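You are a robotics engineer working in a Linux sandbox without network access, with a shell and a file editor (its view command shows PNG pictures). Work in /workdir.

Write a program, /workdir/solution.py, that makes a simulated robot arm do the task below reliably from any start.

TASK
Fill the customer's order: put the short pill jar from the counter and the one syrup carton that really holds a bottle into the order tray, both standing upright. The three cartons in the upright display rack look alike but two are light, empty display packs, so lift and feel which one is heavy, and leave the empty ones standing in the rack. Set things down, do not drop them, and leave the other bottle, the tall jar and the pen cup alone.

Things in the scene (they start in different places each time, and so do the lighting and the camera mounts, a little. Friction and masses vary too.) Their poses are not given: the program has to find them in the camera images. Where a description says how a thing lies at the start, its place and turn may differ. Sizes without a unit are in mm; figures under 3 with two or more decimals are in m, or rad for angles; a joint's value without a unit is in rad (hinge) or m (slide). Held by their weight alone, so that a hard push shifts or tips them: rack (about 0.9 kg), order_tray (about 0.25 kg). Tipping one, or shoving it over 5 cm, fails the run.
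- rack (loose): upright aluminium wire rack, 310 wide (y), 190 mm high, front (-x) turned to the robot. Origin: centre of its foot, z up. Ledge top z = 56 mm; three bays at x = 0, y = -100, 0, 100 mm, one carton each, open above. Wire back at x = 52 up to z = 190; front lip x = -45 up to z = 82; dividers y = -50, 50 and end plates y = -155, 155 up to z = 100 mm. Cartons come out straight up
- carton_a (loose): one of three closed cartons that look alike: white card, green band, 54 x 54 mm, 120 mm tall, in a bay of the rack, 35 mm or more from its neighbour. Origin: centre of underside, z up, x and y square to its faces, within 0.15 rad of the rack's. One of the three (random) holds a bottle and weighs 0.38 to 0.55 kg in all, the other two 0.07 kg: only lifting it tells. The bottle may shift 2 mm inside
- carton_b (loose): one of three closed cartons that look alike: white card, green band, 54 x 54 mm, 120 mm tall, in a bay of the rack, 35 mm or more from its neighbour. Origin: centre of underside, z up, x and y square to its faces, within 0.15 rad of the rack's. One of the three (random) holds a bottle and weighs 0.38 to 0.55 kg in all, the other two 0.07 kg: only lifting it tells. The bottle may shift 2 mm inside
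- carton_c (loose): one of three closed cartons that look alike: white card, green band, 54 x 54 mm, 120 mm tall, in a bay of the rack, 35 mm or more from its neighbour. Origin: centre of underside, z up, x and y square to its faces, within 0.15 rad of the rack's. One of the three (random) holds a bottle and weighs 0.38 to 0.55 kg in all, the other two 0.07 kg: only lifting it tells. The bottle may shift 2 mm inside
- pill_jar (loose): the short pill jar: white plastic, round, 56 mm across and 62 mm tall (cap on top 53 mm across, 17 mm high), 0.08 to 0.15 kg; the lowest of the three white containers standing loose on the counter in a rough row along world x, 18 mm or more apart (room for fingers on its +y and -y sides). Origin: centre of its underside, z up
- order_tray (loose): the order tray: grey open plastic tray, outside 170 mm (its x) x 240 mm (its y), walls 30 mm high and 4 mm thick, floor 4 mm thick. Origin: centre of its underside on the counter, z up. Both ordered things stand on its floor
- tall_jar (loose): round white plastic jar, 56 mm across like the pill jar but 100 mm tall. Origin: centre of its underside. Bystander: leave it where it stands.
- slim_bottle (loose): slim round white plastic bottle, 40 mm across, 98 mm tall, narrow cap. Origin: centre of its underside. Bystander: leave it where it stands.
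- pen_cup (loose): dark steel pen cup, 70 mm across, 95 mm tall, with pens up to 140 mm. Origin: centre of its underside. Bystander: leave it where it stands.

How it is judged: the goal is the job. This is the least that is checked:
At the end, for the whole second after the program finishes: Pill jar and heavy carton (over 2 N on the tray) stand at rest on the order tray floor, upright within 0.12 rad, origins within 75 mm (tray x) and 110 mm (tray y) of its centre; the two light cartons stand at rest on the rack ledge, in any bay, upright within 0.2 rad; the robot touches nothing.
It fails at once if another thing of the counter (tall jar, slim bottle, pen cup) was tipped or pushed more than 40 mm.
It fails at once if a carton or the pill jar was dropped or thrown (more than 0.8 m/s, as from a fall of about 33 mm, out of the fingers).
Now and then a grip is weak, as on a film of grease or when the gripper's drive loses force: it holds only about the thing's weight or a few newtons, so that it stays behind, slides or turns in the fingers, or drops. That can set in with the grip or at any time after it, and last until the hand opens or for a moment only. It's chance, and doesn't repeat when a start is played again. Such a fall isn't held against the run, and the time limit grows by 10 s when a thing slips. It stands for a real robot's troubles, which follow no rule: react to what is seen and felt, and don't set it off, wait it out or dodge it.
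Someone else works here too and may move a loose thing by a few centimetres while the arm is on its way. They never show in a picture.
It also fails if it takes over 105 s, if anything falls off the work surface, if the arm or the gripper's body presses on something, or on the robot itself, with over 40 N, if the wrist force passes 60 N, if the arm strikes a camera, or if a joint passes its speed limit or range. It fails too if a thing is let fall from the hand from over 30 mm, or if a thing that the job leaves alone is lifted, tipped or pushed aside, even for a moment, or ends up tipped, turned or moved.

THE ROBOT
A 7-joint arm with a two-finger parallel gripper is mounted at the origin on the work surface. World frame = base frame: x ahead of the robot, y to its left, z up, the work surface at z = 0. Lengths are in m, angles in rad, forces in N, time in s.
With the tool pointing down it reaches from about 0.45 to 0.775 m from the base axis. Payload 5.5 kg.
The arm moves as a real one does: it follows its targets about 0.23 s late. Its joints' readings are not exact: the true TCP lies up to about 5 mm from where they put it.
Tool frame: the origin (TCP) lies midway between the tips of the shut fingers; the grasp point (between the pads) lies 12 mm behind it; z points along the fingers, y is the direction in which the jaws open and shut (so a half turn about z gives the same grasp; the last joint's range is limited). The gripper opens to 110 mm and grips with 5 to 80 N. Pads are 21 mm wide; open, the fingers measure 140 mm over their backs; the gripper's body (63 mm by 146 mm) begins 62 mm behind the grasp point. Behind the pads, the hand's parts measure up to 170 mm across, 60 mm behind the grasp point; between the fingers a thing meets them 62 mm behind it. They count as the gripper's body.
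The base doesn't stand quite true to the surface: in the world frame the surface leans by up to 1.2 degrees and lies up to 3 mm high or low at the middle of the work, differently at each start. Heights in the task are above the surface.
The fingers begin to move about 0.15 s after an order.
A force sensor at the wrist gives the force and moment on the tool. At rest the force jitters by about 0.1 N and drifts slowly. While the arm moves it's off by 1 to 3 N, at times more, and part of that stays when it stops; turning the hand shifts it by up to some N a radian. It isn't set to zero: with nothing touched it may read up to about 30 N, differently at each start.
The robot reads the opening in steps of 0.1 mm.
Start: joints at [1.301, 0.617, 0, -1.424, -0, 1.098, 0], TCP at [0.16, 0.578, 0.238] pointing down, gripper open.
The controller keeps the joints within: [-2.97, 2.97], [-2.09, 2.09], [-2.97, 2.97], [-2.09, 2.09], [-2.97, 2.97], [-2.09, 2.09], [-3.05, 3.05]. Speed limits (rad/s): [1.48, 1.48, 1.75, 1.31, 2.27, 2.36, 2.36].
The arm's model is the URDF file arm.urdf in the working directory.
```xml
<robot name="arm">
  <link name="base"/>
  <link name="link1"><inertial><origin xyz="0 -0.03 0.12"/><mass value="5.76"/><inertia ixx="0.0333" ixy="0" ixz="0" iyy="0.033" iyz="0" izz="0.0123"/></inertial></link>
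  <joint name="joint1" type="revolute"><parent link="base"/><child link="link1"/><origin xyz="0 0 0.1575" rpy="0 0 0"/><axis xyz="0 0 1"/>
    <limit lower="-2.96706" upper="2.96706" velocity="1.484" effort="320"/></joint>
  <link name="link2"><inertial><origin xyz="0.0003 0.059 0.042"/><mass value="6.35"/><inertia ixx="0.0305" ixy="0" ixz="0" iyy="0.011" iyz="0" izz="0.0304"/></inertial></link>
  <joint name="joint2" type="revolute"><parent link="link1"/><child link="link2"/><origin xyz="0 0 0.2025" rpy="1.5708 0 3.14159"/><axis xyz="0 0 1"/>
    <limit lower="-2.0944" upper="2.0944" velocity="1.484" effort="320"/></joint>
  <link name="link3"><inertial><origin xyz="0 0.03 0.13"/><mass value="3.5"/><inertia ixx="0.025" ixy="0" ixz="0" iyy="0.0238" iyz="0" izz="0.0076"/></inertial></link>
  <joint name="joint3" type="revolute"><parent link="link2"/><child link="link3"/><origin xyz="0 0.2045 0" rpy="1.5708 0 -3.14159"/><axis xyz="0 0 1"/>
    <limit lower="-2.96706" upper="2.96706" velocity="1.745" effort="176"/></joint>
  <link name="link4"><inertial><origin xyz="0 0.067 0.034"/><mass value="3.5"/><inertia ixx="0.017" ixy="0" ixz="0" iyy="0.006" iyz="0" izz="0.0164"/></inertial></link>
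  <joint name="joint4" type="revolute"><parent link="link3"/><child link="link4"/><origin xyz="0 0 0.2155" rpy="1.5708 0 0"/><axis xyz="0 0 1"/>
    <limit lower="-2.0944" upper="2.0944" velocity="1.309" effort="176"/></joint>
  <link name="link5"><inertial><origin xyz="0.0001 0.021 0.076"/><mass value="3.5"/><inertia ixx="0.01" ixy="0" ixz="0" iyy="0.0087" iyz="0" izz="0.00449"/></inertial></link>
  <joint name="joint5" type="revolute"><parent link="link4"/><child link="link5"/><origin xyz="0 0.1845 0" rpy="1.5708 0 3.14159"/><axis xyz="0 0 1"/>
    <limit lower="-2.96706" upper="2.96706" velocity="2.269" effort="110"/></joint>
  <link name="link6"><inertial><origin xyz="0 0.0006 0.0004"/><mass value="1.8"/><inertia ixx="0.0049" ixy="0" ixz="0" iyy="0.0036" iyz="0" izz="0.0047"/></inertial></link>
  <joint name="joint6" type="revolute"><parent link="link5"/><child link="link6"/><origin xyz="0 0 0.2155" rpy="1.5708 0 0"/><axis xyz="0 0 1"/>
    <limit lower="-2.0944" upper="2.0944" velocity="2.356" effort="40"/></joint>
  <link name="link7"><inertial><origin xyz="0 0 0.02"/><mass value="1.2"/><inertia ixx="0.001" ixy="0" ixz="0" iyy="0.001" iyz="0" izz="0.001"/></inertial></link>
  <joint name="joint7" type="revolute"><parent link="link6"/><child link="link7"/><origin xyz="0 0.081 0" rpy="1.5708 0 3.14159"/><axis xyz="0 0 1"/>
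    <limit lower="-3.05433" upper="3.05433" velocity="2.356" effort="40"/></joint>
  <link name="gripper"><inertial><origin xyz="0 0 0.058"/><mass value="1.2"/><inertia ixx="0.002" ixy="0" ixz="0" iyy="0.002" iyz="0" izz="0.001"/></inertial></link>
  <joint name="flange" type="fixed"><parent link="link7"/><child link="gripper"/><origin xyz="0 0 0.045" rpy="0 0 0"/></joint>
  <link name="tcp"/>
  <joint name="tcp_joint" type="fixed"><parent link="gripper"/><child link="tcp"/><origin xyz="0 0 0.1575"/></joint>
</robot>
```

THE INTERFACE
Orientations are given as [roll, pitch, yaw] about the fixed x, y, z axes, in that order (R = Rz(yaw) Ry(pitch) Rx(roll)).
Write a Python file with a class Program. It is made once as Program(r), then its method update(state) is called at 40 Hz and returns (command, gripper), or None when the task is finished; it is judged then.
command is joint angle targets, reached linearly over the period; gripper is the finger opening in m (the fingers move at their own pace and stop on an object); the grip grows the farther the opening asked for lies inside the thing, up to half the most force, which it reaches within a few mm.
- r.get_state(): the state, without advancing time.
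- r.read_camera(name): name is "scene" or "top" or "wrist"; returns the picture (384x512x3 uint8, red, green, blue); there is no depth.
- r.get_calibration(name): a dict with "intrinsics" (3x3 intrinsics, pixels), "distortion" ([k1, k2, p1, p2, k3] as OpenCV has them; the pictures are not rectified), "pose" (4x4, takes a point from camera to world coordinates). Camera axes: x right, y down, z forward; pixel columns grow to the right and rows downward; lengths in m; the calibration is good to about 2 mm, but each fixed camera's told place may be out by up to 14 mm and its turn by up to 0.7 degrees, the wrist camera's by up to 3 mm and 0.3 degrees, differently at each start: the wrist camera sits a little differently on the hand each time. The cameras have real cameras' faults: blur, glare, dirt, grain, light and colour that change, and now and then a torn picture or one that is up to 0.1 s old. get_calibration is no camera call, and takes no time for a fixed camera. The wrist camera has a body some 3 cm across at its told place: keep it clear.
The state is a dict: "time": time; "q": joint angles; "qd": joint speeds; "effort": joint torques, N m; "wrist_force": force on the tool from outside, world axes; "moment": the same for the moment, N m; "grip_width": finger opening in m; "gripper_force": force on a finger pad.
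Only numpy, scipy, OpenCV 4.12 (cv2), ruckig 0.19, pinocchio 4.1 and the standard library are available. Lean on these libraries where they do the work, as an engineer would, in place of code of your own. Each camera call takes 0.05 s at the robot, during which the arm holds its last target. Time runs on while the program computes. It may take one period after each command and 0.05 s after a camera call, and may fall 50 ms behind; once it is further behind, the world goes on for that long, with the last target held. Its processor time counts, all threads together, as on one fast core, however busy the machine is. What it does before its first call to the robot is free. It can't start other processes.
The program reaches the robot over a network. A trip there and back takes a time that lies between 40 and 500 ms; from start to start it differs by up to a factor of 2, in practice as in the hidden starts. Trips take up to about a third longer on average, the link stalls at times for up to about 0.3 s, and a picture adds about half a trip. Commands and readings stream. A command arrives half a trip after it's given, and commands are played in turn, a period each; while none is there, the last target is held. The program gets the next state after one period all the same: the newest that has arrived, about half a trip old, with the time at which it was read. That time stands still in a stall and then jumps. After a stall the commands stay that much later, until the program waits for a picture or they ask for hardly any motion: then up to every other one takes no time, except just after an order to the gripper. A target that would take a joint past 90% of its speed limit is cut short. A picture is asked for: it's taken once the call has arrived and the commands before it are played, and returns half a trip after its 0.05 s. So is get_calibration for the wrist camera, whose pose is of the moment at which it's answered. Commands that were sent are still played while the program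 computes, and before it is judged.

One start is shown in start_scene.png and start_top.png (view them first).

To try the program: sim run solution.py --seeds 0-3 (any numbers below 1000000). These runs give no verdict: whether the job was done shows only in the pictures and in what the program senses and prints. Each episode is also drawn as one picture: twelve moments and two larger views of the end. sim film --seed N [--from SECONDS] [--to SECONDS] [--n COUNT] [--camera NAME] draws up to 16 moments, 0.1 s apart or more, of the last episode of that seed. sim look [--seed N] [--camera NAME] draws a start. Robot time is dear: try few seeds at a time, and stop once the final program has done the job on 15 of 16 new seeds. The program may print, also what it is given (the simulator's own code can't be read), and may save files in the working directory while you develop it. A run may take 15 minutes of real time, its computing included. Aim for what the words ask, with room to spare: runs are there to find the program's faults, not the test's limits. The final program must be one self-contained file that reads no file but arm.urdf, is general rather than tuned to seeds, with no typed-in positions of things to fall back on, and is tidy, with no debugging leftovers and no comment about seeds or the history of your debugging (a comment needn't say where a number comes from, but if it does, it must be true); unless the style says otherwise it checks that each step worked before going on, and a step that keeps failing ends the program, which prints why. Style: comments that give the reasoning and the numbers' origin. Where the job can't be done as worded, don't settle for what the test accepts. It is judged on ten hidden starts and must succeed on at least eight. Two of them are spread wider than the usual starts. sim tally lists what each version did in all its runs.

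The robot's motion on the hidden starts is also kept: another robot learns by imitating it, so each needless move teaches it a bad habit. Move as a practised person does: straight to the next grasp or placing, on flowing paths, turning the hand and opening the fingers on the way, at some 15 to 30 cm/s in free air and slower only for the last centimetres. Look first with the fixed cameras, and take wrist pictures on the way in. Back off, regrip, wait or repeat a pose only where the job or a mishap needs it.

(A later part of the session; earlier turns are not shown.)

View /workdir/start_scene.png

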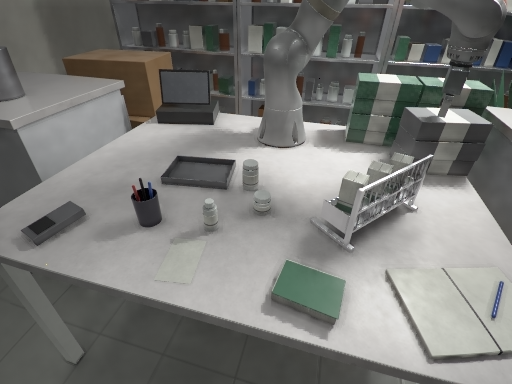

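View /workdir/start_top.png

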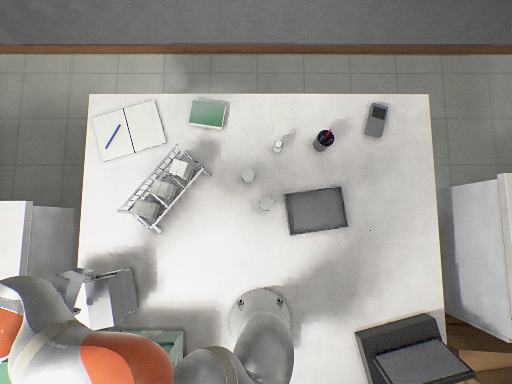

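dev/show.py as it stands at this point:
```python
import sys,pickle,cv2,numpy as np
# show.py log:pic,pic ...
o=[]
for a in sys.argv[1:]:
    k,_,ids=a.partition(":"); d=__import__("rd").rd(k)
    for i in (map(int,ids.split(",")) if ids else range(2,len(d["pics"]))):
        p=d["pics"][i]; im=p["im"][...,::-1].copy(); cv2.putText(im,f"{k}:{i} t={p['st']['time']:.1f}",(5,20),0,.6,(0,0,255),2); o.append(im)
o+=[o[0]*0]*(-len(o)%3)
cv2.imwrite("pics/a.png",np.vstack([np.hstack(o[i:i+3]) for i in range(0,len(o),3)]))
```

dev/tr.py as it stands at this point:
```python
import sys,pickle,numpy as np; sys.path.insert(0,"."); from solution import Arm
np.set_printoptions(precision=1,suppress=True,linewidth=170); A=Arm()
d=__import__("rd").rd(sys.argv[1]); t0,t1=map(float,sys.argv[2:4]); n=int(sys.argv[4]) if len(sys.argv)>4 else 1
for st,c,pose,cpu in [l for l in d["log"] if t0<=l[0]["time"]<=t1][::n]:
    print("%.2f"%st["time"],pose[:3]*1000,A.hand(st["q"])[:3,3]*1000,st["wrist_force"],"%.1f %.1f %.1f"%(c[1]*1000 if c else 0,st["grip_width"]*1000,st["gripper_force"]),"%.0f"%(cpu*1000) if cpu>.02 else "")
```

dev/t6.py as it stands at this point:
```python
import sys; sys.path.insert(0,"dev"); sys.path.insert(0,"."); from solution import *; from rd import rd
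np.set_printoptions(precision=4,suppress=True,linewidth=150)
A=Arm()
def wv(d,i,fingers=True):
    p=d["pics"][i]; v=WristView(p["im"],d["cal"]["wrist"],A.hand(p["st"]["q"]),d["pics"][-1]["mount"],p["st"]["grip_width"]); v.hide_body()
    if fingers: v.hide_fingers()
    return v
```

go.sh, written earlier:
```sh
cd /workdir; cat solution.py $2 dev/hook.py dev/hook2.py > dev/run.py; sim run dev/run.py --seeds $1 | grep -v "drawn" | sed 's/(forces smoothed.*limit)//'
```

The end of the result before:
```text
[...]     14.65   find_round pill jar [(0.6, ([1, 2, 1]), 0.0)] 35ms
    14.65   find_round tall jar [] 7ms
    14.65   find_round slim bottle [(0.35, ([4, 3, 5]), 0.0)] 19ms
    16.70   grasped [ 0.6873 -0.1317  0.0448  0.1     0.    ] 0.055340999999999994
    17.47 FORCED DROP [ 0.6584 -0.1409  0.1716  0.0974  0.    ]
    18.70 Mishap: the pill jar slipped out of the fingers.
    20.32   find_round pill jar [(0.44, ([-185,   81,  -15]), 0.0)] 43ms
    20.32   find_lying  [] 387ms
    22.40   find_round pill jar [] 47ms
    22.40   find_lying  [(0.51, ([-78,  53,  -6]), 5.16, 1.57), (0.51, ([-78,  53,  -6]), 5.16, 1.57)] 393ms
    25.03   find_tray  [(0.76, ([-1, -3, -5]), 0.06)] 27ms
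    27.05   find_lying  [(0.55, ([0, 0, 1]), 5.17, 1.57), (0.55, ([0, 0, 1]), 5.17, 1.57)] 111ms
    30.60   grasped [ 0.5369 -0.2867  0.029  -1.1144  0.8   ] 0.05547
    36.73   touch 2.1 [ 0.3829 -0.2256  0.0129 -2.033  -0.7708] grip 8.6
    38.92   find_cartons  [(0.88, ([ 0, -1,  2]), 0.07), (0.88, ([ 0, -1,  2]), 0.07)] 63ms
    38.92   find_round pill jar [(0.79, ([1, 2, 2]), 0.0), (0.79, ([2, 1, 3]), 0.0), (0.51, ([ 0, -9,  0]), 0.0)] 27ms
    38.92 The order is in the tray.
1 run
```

```bash
cd /workdir; (cat dev/drop.py; echo "WHICH,DIST,NEAR=True,.14,.9") > dev/d3.py; bash dev/go.sh 20-22 dev/d3.py | grep -v "find_round [ts]"; bash dev/go.sh 23-24 dev/d2.py | grep -v "find_round [ts]"
cat > dev/d4.py <<'E'

_P0=Program
class Program(_P0):
    """test harness: the first firm grip on each thing presses only feebly"""
    _bad={}
    def update(s,st):
        c=super().update(st); L=s.load
        if c and L and L.force==FIRM and L.ordered>0 and L.thing.name not in s._bad: s._bad[L.thing.name]=(L,L.slack); print("FORCED WEAK")
        if c and L and s._bad.get(L.thing.name,(0,))[0] is L: return c[0],s._bad[L.thing.name][1]-(.00018 if L.thing.is_carton else -.00008)
        return c
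E
bash dev/go.sh 25 dev/d4.py | grep -v "find_round [ts]"
```

```text
seed 20: stopped at 20.57 s: the force at the wrist passed 60 N (20.57 s, 1.1 s of it while the program computed)
  peaks : {'wrist_N': 81.48, 'joint_speed': 0.6}; upsets: ['pill_jar was moved 26 mm at 13.3 s']
  printed:
    log 22
    3.42   find_cartons  [(0.67, ([ 4, 11, -3]), 1.29)] 51ms
    6.56 The first carton weighs 0.9 N.
    9.20   find_cartons  [(0.66, ([1, 6, 2]), 1.16)] 75ms
    12.26 The second carton weighs 4.3 N.
    13.12 FORCED DROP [0.4801 0.0453 0.22   1.2159 0.    ]
    14.53 Mishap: the second carton slipped out of the fingers.
    16.37   find_cartons  [(0.65, ([95, 73, 12]), 1.33), (0.56, ([   9, -128,  -14]), 1.6)] 182ms
    16.37   find_lying  [(0.64, ([  -2, -161,    3]), 4.73, 1.57), (0.64, ([  -2, -160,    3]), 4.73, 1.57)] 459ms
    16.37   find_cartons  [(0.62, ([96, 62, -1]), 1.33)] 74ms
    18.99   find_cartons  [(0.52, ([  1, -20, -17]), 1.61), (0.49, ([ -5,   6, -20]), 1.59)] 67ms
seed 21: ran (60.98 s, 1.85 s of it while the program computed)
  peaks : {'wrist_N': 24.5, 'joint_speed': 0.65}
  printed:
    log 21
    2.71   find_cartons  [(0.69, ([ -8, -10,  -1]), 1.09)] 67ms
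    5.36 The first carton weighs 0.8 N.
    7.78   find_cartons  [(0.82, ([-1,  5,  0]), 1.08)] 59ms
    10.45 The second carton weighs 0.9 N.
    12.93   find_cartons  [(0.76, ([-3,  1,  0]), 0.95)] 81ms
    15.61 The third carton weighs 4.8 N.
    16.61 FORCED DROP [0.5718 0.1519 0.2448 0.802  0.    ]
    17.83 Mishap: the third carton slipped out of the fingers.
    19.41   find_cartons  [(0.56, ([ 64, 151, -15]), 0.64), (0.53, ([-71,  14,  -7]), 2.49)] 192ms
    19.41   find_lying  [(0.67, ([-108,   16,    3]), 2.51, 1.57), (0.58, ([-98,  14,  17]), 2.53, 1.72)] 469ms
    19.41   find_cartons  [] 94ms
    23.35   find_tray  [(0.78, ([ 2,  1, -1]), 0.12)] 33ms
    26.60   find_lying  [(0.64, ([-2,  0, -2]), 2.51, 1.57), (0.41, ([-13, -16,  -1]), 2.52, 1.57)] 139ms
    29.77   grasped [ 0.4475  0.185   0.0318 -0.631  -0.48  ] 0.053792999999999994
    31.04 Mishap: the third carton slipped out of the fingers.
    32.44   find_lying  [(0.67, ([0, 1, 1]), 2.51, 1.57), (0.57, ([-3,  3,  6]), 2.51, 1.42), (0.43, ([-12, -15,   2]), 2.52, 1.57)] 135ms
    35.61   grasped [ 0.4474  0.1856  0.0325 -0.6285 -0.48  ] 0.053792999999999994
    37.09 Mishap: the third carton slipped out of the fingers.
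    38.73   find_lying  [(0.66, ([ 0,  0, -1]), 2.52, 1.57), (0.52, ([ -5,   3, -13]), 2.51, 1.42), (0.42, ([-11, -16,   0]), 2.52, 1.57)] 147ms
    41.96   grasped [ 0.4474  0.1857  0.0311 -0.6236 -0.48  ] 0.053792999999999994
    48.35   touch 9.3 [ 0.3574 -0.5309  0.0626  0.1167  1.0908] grip 11.7
    51.48   find_round pill jar [(0.56, ([-1,  4,  3]), 0.0)] 31ms
    53.42   grasped [ 0.5818 -0.1081  0.0469  0.1     0.    ] 0.055212
    55.76   find_tray  [(0.65, ([-4, -2,  0]), 0.12)] 28ms
    57.59   touch 4.4 [ 0.3753 -0.4051  0.0358  0.1164  0.    ] grip 9.8
    59.32   find_cartons  [(0.62, ([ 5,  1, 15]), 1.71)] 55ms
    59.32   find_round pill jar [(0.74, ([ 0, -1, 14]), 0.0), (0.74, ([ 0, -1, 14]), 0.0)] 35ms
    59.32 The order is in the tray.
seed 22: ran (51.29 s, 1.57 s of it while the program computed)
  peaks : {'wrist_N': 21.1, 'joint_speed': 0.63}
  printed:
    log 20
    3.16   find_cartons  [(0.81, ([ 3, 11, -1]), 1.34)] 83ms
    6.72 The first carton weighs 4.8 N.
    7.92 FORCED DROP [0.4846 0.1596 0.2907 1.3954 0.    ]
    9.49 Mishap: the first carton slipped out of the fingers.
    11.42   find_cartons  [(0.58, ([-88, -49, -22]), 2.94), (0.56, ([66, 79, 13]), 1.16)] 211ms
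    11.42   find_lying  [(0.64, ([-120,  -55,   -2]), 2.94, 1.57), (0.45, ([-123,  -65,   -4]), 2.94, 1.57)] 472ms
    11.42   find_cartons  [(0.84, ([71, 70, -2]), 1.16)] 66ms
    14.86   find_tray  [(0.78, ([10, -3, -8]), 0.03)] 39ms
    17.49   find_lying  [(0.63, ([0, 0, 1]), 2.94, 1.57)] 159ms
    20.81   grasped [ 0.3451  0.1161  0.03   -0.1971  0.32  ] 0.053792999999999994
    25.28   touch 5.2 [ 0.4791 -0.3207  0.0074  0.5542  0.32  ] grip 7.6
    25.67 Mishap: the first carton still lies, and needs a new grasp.
    27.27   find_lying  [(0.89, ([1, 0, 7]), 3.69, 1.57), (0.72, ([ 6,  3, 20]), 3.68, 1.72), (0.68, ([-4, -3, -3]), 3.68, 1.42)] 151ms
    30.85   grasped [ 0.4799 -0.3202  0.0379  0.553  -0.8   ] 0.053792999999999994
    36.86   touch 5.4 [ 0.5022 -0.376   0.0564  0.0306  0.7708] grip 7.8
    41.05   find_round pill jar [(0.61, ([-5, -4, -2]), 0.0), (0.43, ([ 3, -4, 15]), 0.0)] 39ms
    43.09   grasped [0.4532 0.0315 0.0417 0.     0.    ] 0.055340999999999994
    45.22   find_tray  [(0.65, ([-1,  0, -1]), 0.03)] 27ms
    47.42   touch 1.8 [ 0.4942 -0.2511  0.0283  0.0304  0.    ] grip 8.9
    49.55   find_cartons  [(0.7, ([2, 2, 8]), 1.61)] 51ms
    49.55   find_round pill jar [(0.78, ([0, 0, 7]), 0.0), (0.78, ([0, 0, 7]), 0.0)] 27ms
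    49.55 The order is in the tray.
3 run
seed 23: ran (33.82 s, 1.15 s of it while the program computed)
  peaks : {'wrist_N': 21.11, 'joint_speed': 0.59}; upsets: ['pill_jar was moved 27 mm at 8.3 s']
  printed:
    log 24
    2.88   find_cartons  [(0.87, ([ 58, -62,   2]), 1.01), (0.7, ([-8, 12, -1]), 1.02)] 76ms
    5.88 The first carton weighs 4.7 N.
    10.55   find_tray  [(0.84, ([12, -4,  1]), 0.11)] 27ms
    12.68   touch 4.9 [ 0.5393 -0.4545  0.0815  0.1056  0.    ] grip 9.0
    15.88   find_round pill jar [(0.65, ([24, 19,  3]), 0.0), (0.35, ([-66, -48,  -7]), 0.0)] 35ms
    18.08   grasped [0.5366 0.0222 0.0466 0.1    0.    ] 0.055340999999999994
    18.80 FORCED DROP [ 0.5356 -0.0112  0.1732  0.1005  0.    ]
    20.15 Mishap: the pill jar slipped out of the fingers.
    21.63   find_round pill jar [(0.67, ([ -3, -22,   4]), 0.0)] 55ms
    21.63   find_lying  [] 471ms
    23.86   find_round pill jar [(0.68, ([ 0,  0, -1]), 0.0)] 43ms
    25.96   grasped [ 0.5335 -0.036   0.0467  0.      0.    ] 0.055340999999999994
    28.08   find_tray  [(0.74, ([-1, -1, -9]), 0.11)] 31ms
    30.26   touch -3.4 [ 0.5273 -0.3297  0.0443  0.1093  0.    ] grip 9.3
    32.08   find_cartons  [(0.63, ([-1,  1, 15]), 0.11)] 59ms
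    32.08   find_round pill jar [(0.78, ([ 0, -1, 14]), 0.0), (0.51, ([ 7, -6, 12]), 0.0)] 31ms
    32.08 The order is in the tray.
seed 24: ran (49.08 s, 1.11 s of it while the program computed)
  peaks : {'wrist_N': 31.85, 'joint_speed': 0.67}; upsets: ['pill_jar was moved 35 mm at 18.6 s']
  printed:
    log 23
    2.72   find_cartons  [(0.73, ([ 21, -13,   8]), 1.23)] 54ms
    5.66 The first carton weighs 0.9 N.
    8.21   find_cartons  [] 51ms
    8.21   find_cartons  [(0.65, ([-8,  3,  0]), 1.19)] 59ms
    11.49 The second carton weighs 5.2 N.
    15.22   find_tray  [(0.83, ([ -5,  -5, -11]), -0.01)] 27ms
    17.18   touch 5.1 [ 0.5251 -0.3364  0.0688 -0.0147  0.    ] grip 11.5
    19.56   find_round pill jar [(0.54, ([-31, -16,  -1]), 0.0)] 39ms
    21.85   grasped [ 0.6658 -0.1033  0.0431  0.      0.    ] 0.055340999999999994
    22.57 FORCED DROP [ 0.6418 -0.1222  0.1716 -0.0025  0.    ]
    23.78 Mishap: the pill jar slipped out of the fingers.
    25.47   find_round pill jar [(0.56, ([-135,  115,    6]), 0.0), (0.5, ([ 92, -34,  -4]), 0.0)] 47ms
    25.47   find_lying  [(0.55, ([97, 10,  2]), 1.4, 1.57), (0.43, ([99,  8, -4]), 4.53, 1.57)] 451ms
    27.66   find_tray  [(0.83, ([ 3, -3, -4]), -0.01)] 27ms
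    30.10   find_lying  [(0.57, ([ 6, -2, -2]), 1.39, 1.57), (0.45, ([  2, -37, -14]), 1.44, 1.57), (0.42, ([  5, -17,   4]), 1.43, 1.57)] 99ms
    33.62   grasped [ 0.7461 -0.1125  0.0345  1.3896  0.8   ] 0.05547
    43.63   touch 4.7 [ 0.5275 -0.2105  0.0149 -1.0622 -0.7708] grip 11.1
    47.34   find_cartons  [(0.9, ([ 1, -2,  3]), -0.01), (0.57, ([  1, -14,   3]), -0.02)] 55ms
    47.34   find_round pill jar [(0.84, ([ 2, -5,  7]), 0.0), (0.84, ([ 2, -5,  7]), 0.0), (0.53, ([  4, -13,  -5]), 0.0)] 27ms
    47.34 The order is in the tray.
2 run
seed 25: ran (44.03 s, 0.66 s of it while the program computed)
  peaks : {'wrist_N': 18.37, 'joint_speed': 0.48}
  printed:
    log 25
    3.02   find_cartons  [(0.74, ([10, 12,  2]), 1.17)] 43ms
    5.95 The first carton weighs 4.4 N.
    5.95 FORCED WEAK
    9.37 Mishap: the grip on the first carton is weak.
    10.41   find_cartons  [(0.74, ([0, 0, 0]), 1.17)] 59ms
    13.37   slide None
    14.01 Mishap: the first carton slipped out of the fingers.
    14.62   find_cartons  [(0.75, ([1, 0, 0]), 1.17)] 55ms
    20.52   slide 0.003999999999999969
    20.52   find_tray  [(0.78, ([ -1, -18,   4]), -0.03)] 23ms
    22.73   touch -1.8 [ 0.4738 -0.4712  0.088  -0.033   0.    ] grip 6.6
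    26.45   find_round pill jar [(0.67, ([ 6,  5, -2]), 0.0)] 36ms
    28.54   grasped [0.7059 0.0743 0.0416 0.     0.    ] 0.055340999999999994
    28.54 FORCED WEAK
    31.77 Mishap: the grip on the pill jar is weak.
    32.98   find_round pill jar [(0.67, ([-1,  1, -1]), 0.0), (0.5, ([ 4,  0, 10]), 0.0)] 42ms
    35.05   grasped [0.7053 0.075  0.041  0.     0.    ] 0.055340999999999994
    38.17   find_tray  [(0.68, ([ -1,  -1, -10]), -0.03)] 31ms
    40.48   touch -3.0 [ 0.4798 -0.3469  0.0402 -0.0311  0.    ] grip 8.9
    42.35   find_cartons  [(0.73, ([ 2,  1, 11]), 3.11)] 43ms
    42.35   find_round pill jar [(0.79, ([ 1,  0, 10]), 0.0), (0.79, ([ 1,  0, 10]), 0.0), (0.54, ([ 6, -7, 10]), 0.0)] 27ms
    42.35 The order is in the tray.
1 run
```

```bash
cd /workdir; python3 dev/show.py 22:6,7 21:10,11 20:4 25:6;  python3 dev/tr.py 21 29.5 31 3; echo; python3 dev/tr.py 25 12.2 13.6 3; echo; python3 dev/tr.py 25 5.9 9.4 5
```

View /workdir/pics/a.png

```text
29.51 [447.5 185.   31.8] [447.5 185.   32.1] [-6.6  5.7 -0.5] 48.0 76.0 0.0 
29.57 [447.5 185.   31.8] [447.5 185.   32. ] [-6.7  5.4 -0.4] 48.0 76.0 0.0 
29.67 [447.5 185.   31.8] [447.5 185.   31.9] [-6.7  5.6 -0.6] 48.0 64.4 0.0 
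29.74 [447.5 185.   31.8] [447.5 185.   31.8] [-7.1  6.   1. ] 48.0 53.8 39.9 
29.82 [447.5 185.   32.2] [447.5 185.   31.8] [-7.8  5.8  1.6] 48.1 53.8 39.9 
29.89 [447.5 185.   35.2] [447.5 185.   31.8] [-7.8  6.   1.8] 48.1 53.8 39.9 
29.97 [447.5 185.   42.4] [447.5 184.9  31.8] [-7.3  5.3  0.6] 48.1 53.9 14.5 
30.04 [447.5 185.   53.7] [447.4 184.9  32. ] [-7.5  4.7 -2. ] 48.1 53.9 13.2 
30.11 [447.5 185.   67. ] [447.4 184.9  33.3] [-7.2  4.9 -3.2] 48.1 53.9 13.1 
30.19 [447.5 185.   79.8] [447.4 184.9  38.4] [-6.7  5.6 -3.7] 48.1 53.9 13.1 
30.27 [447.5 185.   89.5] [447.5 184.9  48.1] [-6.6  5.6 -2.5] 48.1 53.9 13.1 
30.34 [447.5 185.   94.7] [447.6 185.   58.5] [-5.7  6.2 -2.6] 48.1 53.8 13.1 
30.41 [447.5 185.   96.2] [447.7 185.   69.5] [-6.5  5.2 -1.2] 48.1 52.8 13.0 
30.49 [447.5 185.   96.3] [447.8 185.   81.9] [-6.1  5.4  0.7] 53.8 48.9 0.0 
30.57 [447.5 185.   95.5] [447.8 185.1  89.6] [-6.8  5.4  1.3] 53.8 48.2 0.0 
30.64 [447.5 185.   94.8] [447.7 185.1  93.7] [-7.1  5.5  0.4] 53.8 48.1 0.0 
30.73 [447.5 185.   94.8] [447.6 185.   95.4] [-7.   5.4 -0.1] 68.0 48.1 0.0 
30.79 [447.5 185.   94.8] [447.6 185.   95.5] [-6.8  5.6 -0.5] 68.0 50.8 0.0 
30.88 [447.5 185.   94.8] [447.5 185.   95. ] [-6.9  5.5 -0.9] 68.0 53.3 0.0 
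30.95 [447.5 185.   94.8] [447.5 185.   94.9] [-6.8  5.5 -0.8] 68.0 53.7 0.0 

12.20 [404.6 253.6 147.5] [404.6 253.6 147.6] [ 0.5 -8.8  0.7] 48.0 76.0 0.0 
12.28 [404.6 253.6 147.5] [404.6 253.6 147.5] [ 0.6 -8.7  0.7] 48.0 73.0 0.0 
12.35 [404.6 253.6 147.5] [404.6 253.6 147.5] [-0.3 -7.8  2.5] 48.0 54.8 1.9 
12.42 [404.6 253.6 147.6] [404.6 253.6 147.5] [ 0.5 -8.8  1.6] 48.1 53.8 39.9 
12.49 [404.6 253.6 149.4] [404.6 253.6 147.5] [ 0.2 -8.8  2.1] 48.1 53.8 39.9 
12.56 [404.6 253.6 155.2] [404.6 253.6 147.5] [-1.  -8.3  3.2] 48.1 53.8 40.0 
12.65 [404.6 253.6 165.4] [404.6 253.6 147.5] [ 1.1 -8.9  0.4] 48.1 54.1 2.0 
12.72 [404.6 253.6 179.2] [404.7 253.6 147.7] [ 1.3 -9.  -0. ] 48.1 54.2 1.4 
12.79 [404.6 253.6 194.1] [404.6 253.6 149.6] [ 1.9 -8.8 -0.8] 48.1 54.1 1.4 
12.87 [404.6 253.6 207.5] [404.6 253.5 154.8] [ 1.5 -9.2 -1.1] 48.1 54.1 1.4 
12.94 [404.6 253.6 217.3] [404.6 253.5 163.9] [ 0.6 -8.8 -0.9] 48.1 54.1 1.4 
13.02 [404.6 253.6 222.5] [404.7 253.6 176.4] [ 0.9 -9.3 -0.3] 48.1 54.1 1.4 
13.09 [404.6 253.6 224.1] [404.8 253.7 190.2] [ 0.8 -8.7  0.8] 48.1 53.8 1.3 
13.16 [404.6 253.6 224.1] [404.9 253.7 201.9] [ 0.9 -8.6  1.5] 48.1 49.5 0.0 
13.25 [404.6 253.6 224.1] [404.9 253.8 214.2] [ 1.  -8.3  2.4] 48.1 48.2 0.0 
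13.32 [404.6 253.6 224.1] [404.9 253.8 219.5] [ 0.7 -8.5  2.3] 48.1 48.1 0.0 

5.91 [404.3 253.9 162.5] [404.2 253.8 162.3] [ 0.5 -8.7 -3.6] 53.6 53.9 16.6 
6.03 [404.3 253.9 163.5] [404.2 253.8 162.4] [ 0.4 -8.8 -3.5] 53.9 53.9 16.6 
6.16 [404.3 253.9 173.1] [404.2 253.8 162.4] [ 0.6 -8.6 -3.6] 53.9 53.9 16.6 
6.28 [404.3 253.9 195.2] [404.1 253.8 163.2] [ 0.4 -8.5 -4.5] 53.9 54.1 7.5 
6.40 [404.3 253.9 227.8] [404.  253.8 169.1] [ 0.4 -8.8 -5.8] 53.9 54.1 6.8 
6.53 [404.3 253.9 261.3] [404.1 253.8 186. ] [ 0.7 -9.6 -6.3] 53.9 54.1 6.8 
6.66 [404.8 249.9 284.5] [404.3 253.9 216.3] [ 0.5 -9.6 -4.7] 53.9 54.1 6.8 
6.77 [405.5 244.2 293.9] [404.5 254.1 244.8] [-0.8 -8.5 -2.8] 53.9 54.1 6.8 
6.89 [405.6 243.2 295.1] [404.8 252.3 272.2] [ 0.3 -7.5 -1.2] 53.9 54.1 6.8 
7.03 [405.6 243.2 295.1] [405.3 246.8 288.7] [ 0.6 -9.7 -1.7] 53.9 54.1 6.8 
7.51 [405.6 243.3 295. ] [405.5 243.2 294.9] [ 0.7 -8.7 -3.3] 53.9 54.1 6.8 
7.63 [405.2 246.2 290.9] [405.5 243.1 294.9] [ 0.5 -8.5 -3.4] 53.9 54.1 6.8 
7.76 [404.5 251.6 275.3] [405.5 243.2 294.9] [ 0.7 -8.7 -3.2] 53.9 54.1 6.8 
7.88 [404.3 253.8 253.2] [405.4 244.5 293.2] [ 0.6 -9.8 -1.7] 53.9 54.1 6.8 
8.01 [404.3 253.9 230.7] [404.9 249.  283.6] [ 0.8 -8.6 -1.4] 53.9 54.1 6.8 
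8.14 [404.3 253.9 208.2] [404.5 252.8 263.5] [ 1.  -8.1 -2.9] 53.9 54.1 6.8 
8.26 [404.3 253.9 185.9] [404.4 253.7 243.2] [ 0.7 -9.3 -2.8] 53.9 54.1 6.8 
8.38 [404.3 253.9 169.3] [404.4 253.9 222.3] [ 0.8 -8.9 -3.5] 53.9 54.1 6.8 
8.51 [404.3 253.9 160.9] [404.4 253.9 198.4] [ 0.6 -8.4 -4.1] 53.9 54.1 6.8 
8.64 [404.3 253.9 153.4] [404.2 253.9 177.5] [ 0.1 -8.5 -4.5] 53.9 54.1 6.8 
8.76 [404.3 253.9 147.9] [404.2 253.8 166.3] [ 0.4 -8.7 -3.7] 53.9 54.1 6.8 
8.88 [404.3 253.9 147.5] [404.2 253.9 157.9] [ 1.2 -9.2 -3.6] 53.9 54.1 6.8 
9.01 [404.3 253.9 147.5] [404.1 253.8 150.8] [ 0.7 -8.8 -4.5] 53.9 54.1 6.8 
9.12 [404.3 253.9 147.5] [404.1 253.8 148.2] [ 0.7 -8.9 -3.5] 68.0 54.1 6.8 
9.27 [404.3 253.9 147.5] [404.2 253.8 147.6] [ 0.7 -8.6 -1.1] 68.0 54.1 6.9 
9.39 [404.3 253.9 147.6] [404.3 253.9 147.5] [ 0.6 -8.8  0.9] 76.0 63.5 0.0
```

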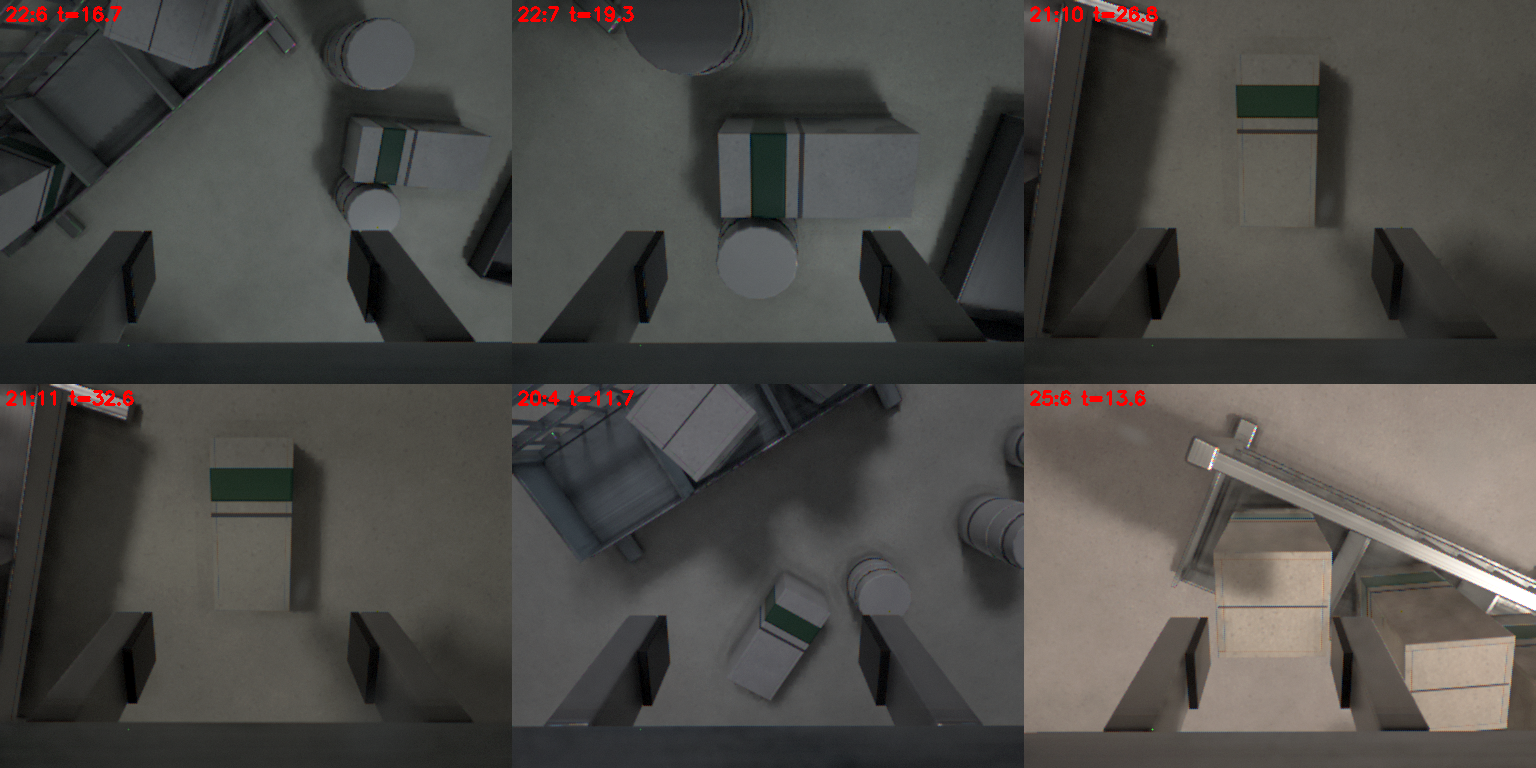

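```bash
cd /workdir; python3 dev/show.py 23:4,5; cat > dev/t13.py <<'E'
import sys; sys.path.insert(0,"dev"); from t6 import *
for k in range(5,26):
    d=rd(k); r=[]
    for i,p in enumerate(d["pics"]):
        if p["n"]=="wrist" and not p["held"] and p["st"]["grip_width"]>.065:
            v=wv(d,i,False); e=v.mount_error(); r.append("%.2f/%s"%(v.quality(finger_edges(v.opening),v.origin,v.turn),"-" if e is None else "%.1f"%(1000*np.linalg.norm(e))))
    print(k,*r)
E
python3 dev/t13.py
```

View /workdir/pics/a.png

```text
5 0.75/0.0 0.78/0.0 0.78/0.0 0.78/0.0 0.61/0.9
6 0.79/0.0 0.72/0.0 0.80/0.0 0.80/0.0 0.66/0.9
7 0.75/0.0 0.80/0.0 0.85/0.0 0.69/0.0 0.63/0.7
8 0.74/0.0 0.85/0.4 0.73/0.3
9 0.77/0.0 0.77/0.0 0.82/0.0 0.78/0.0 0.71/0.7
10 0.77/0.0 0.76/0.0 0.82/0.3 0.54/0.5
11 0.72/0.0 0.79/0.5 0.82/0.5
12 0.75/0.7 0.73/0.7 0.66/0.0 0.68/0.0 0.69/0.7
13 0.73/0.0 0.75/0.0 0.73/0.0 0.82/0.3 0.83/0.0
14 0.74/0.0 0.68/0.0 0.81/0.0 0.83/0.0
15 0.73/0.0
16 0.72/0.0 0.76/0.5
17 0.72/0.0 0.75/0.5 0.79/0.2 0.72/0.5 0.80/0.3 0.78/0.3 0.78/0.3 0.79/0.3 0.71/0.3 0.76/0.3
18 0.72/0.0 0.73/0.5 0.75/0.5 0.63/0.5 0.76/0.3 0.75/0.3 0.74/0.3 0.74/0.3
19 0.71/0.0 0.79/0.5 0.70/0.8 0.67/0.3 0.82/0.5 0.60/0.4 0.72/0.7
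20 0.67/0.0 0.73/0.0 0.81/0.0 0.75/0.0 0.58/0.9 0.78/0.0 0.78/0.0
21 0.67/0.0 0.69/0.0 0.76/0.0 0.71/0.5 0.78/0.4 0.75/0.3 0.75/0.3 0.75/0.3 0.77/0.4 0.69/0.5
22 0.82/0.0 0.78/0.5 0.82/0.4 0.82/0.0
23 0.74/0.0 0.75/0.4 0.75/0.4 0.79/0.0 0.72/0.6 0.82/0.0 0.76/0.0 0.79/0.7
24 0.84/0.0 0.80/0.2 0.81/0.0 0.76/0.0 0.83/0.0
25 0.79/0.0 0.78/0.0 0.79/0.0 0.76/0.0 0.78/0.0 0.79/0.4
```

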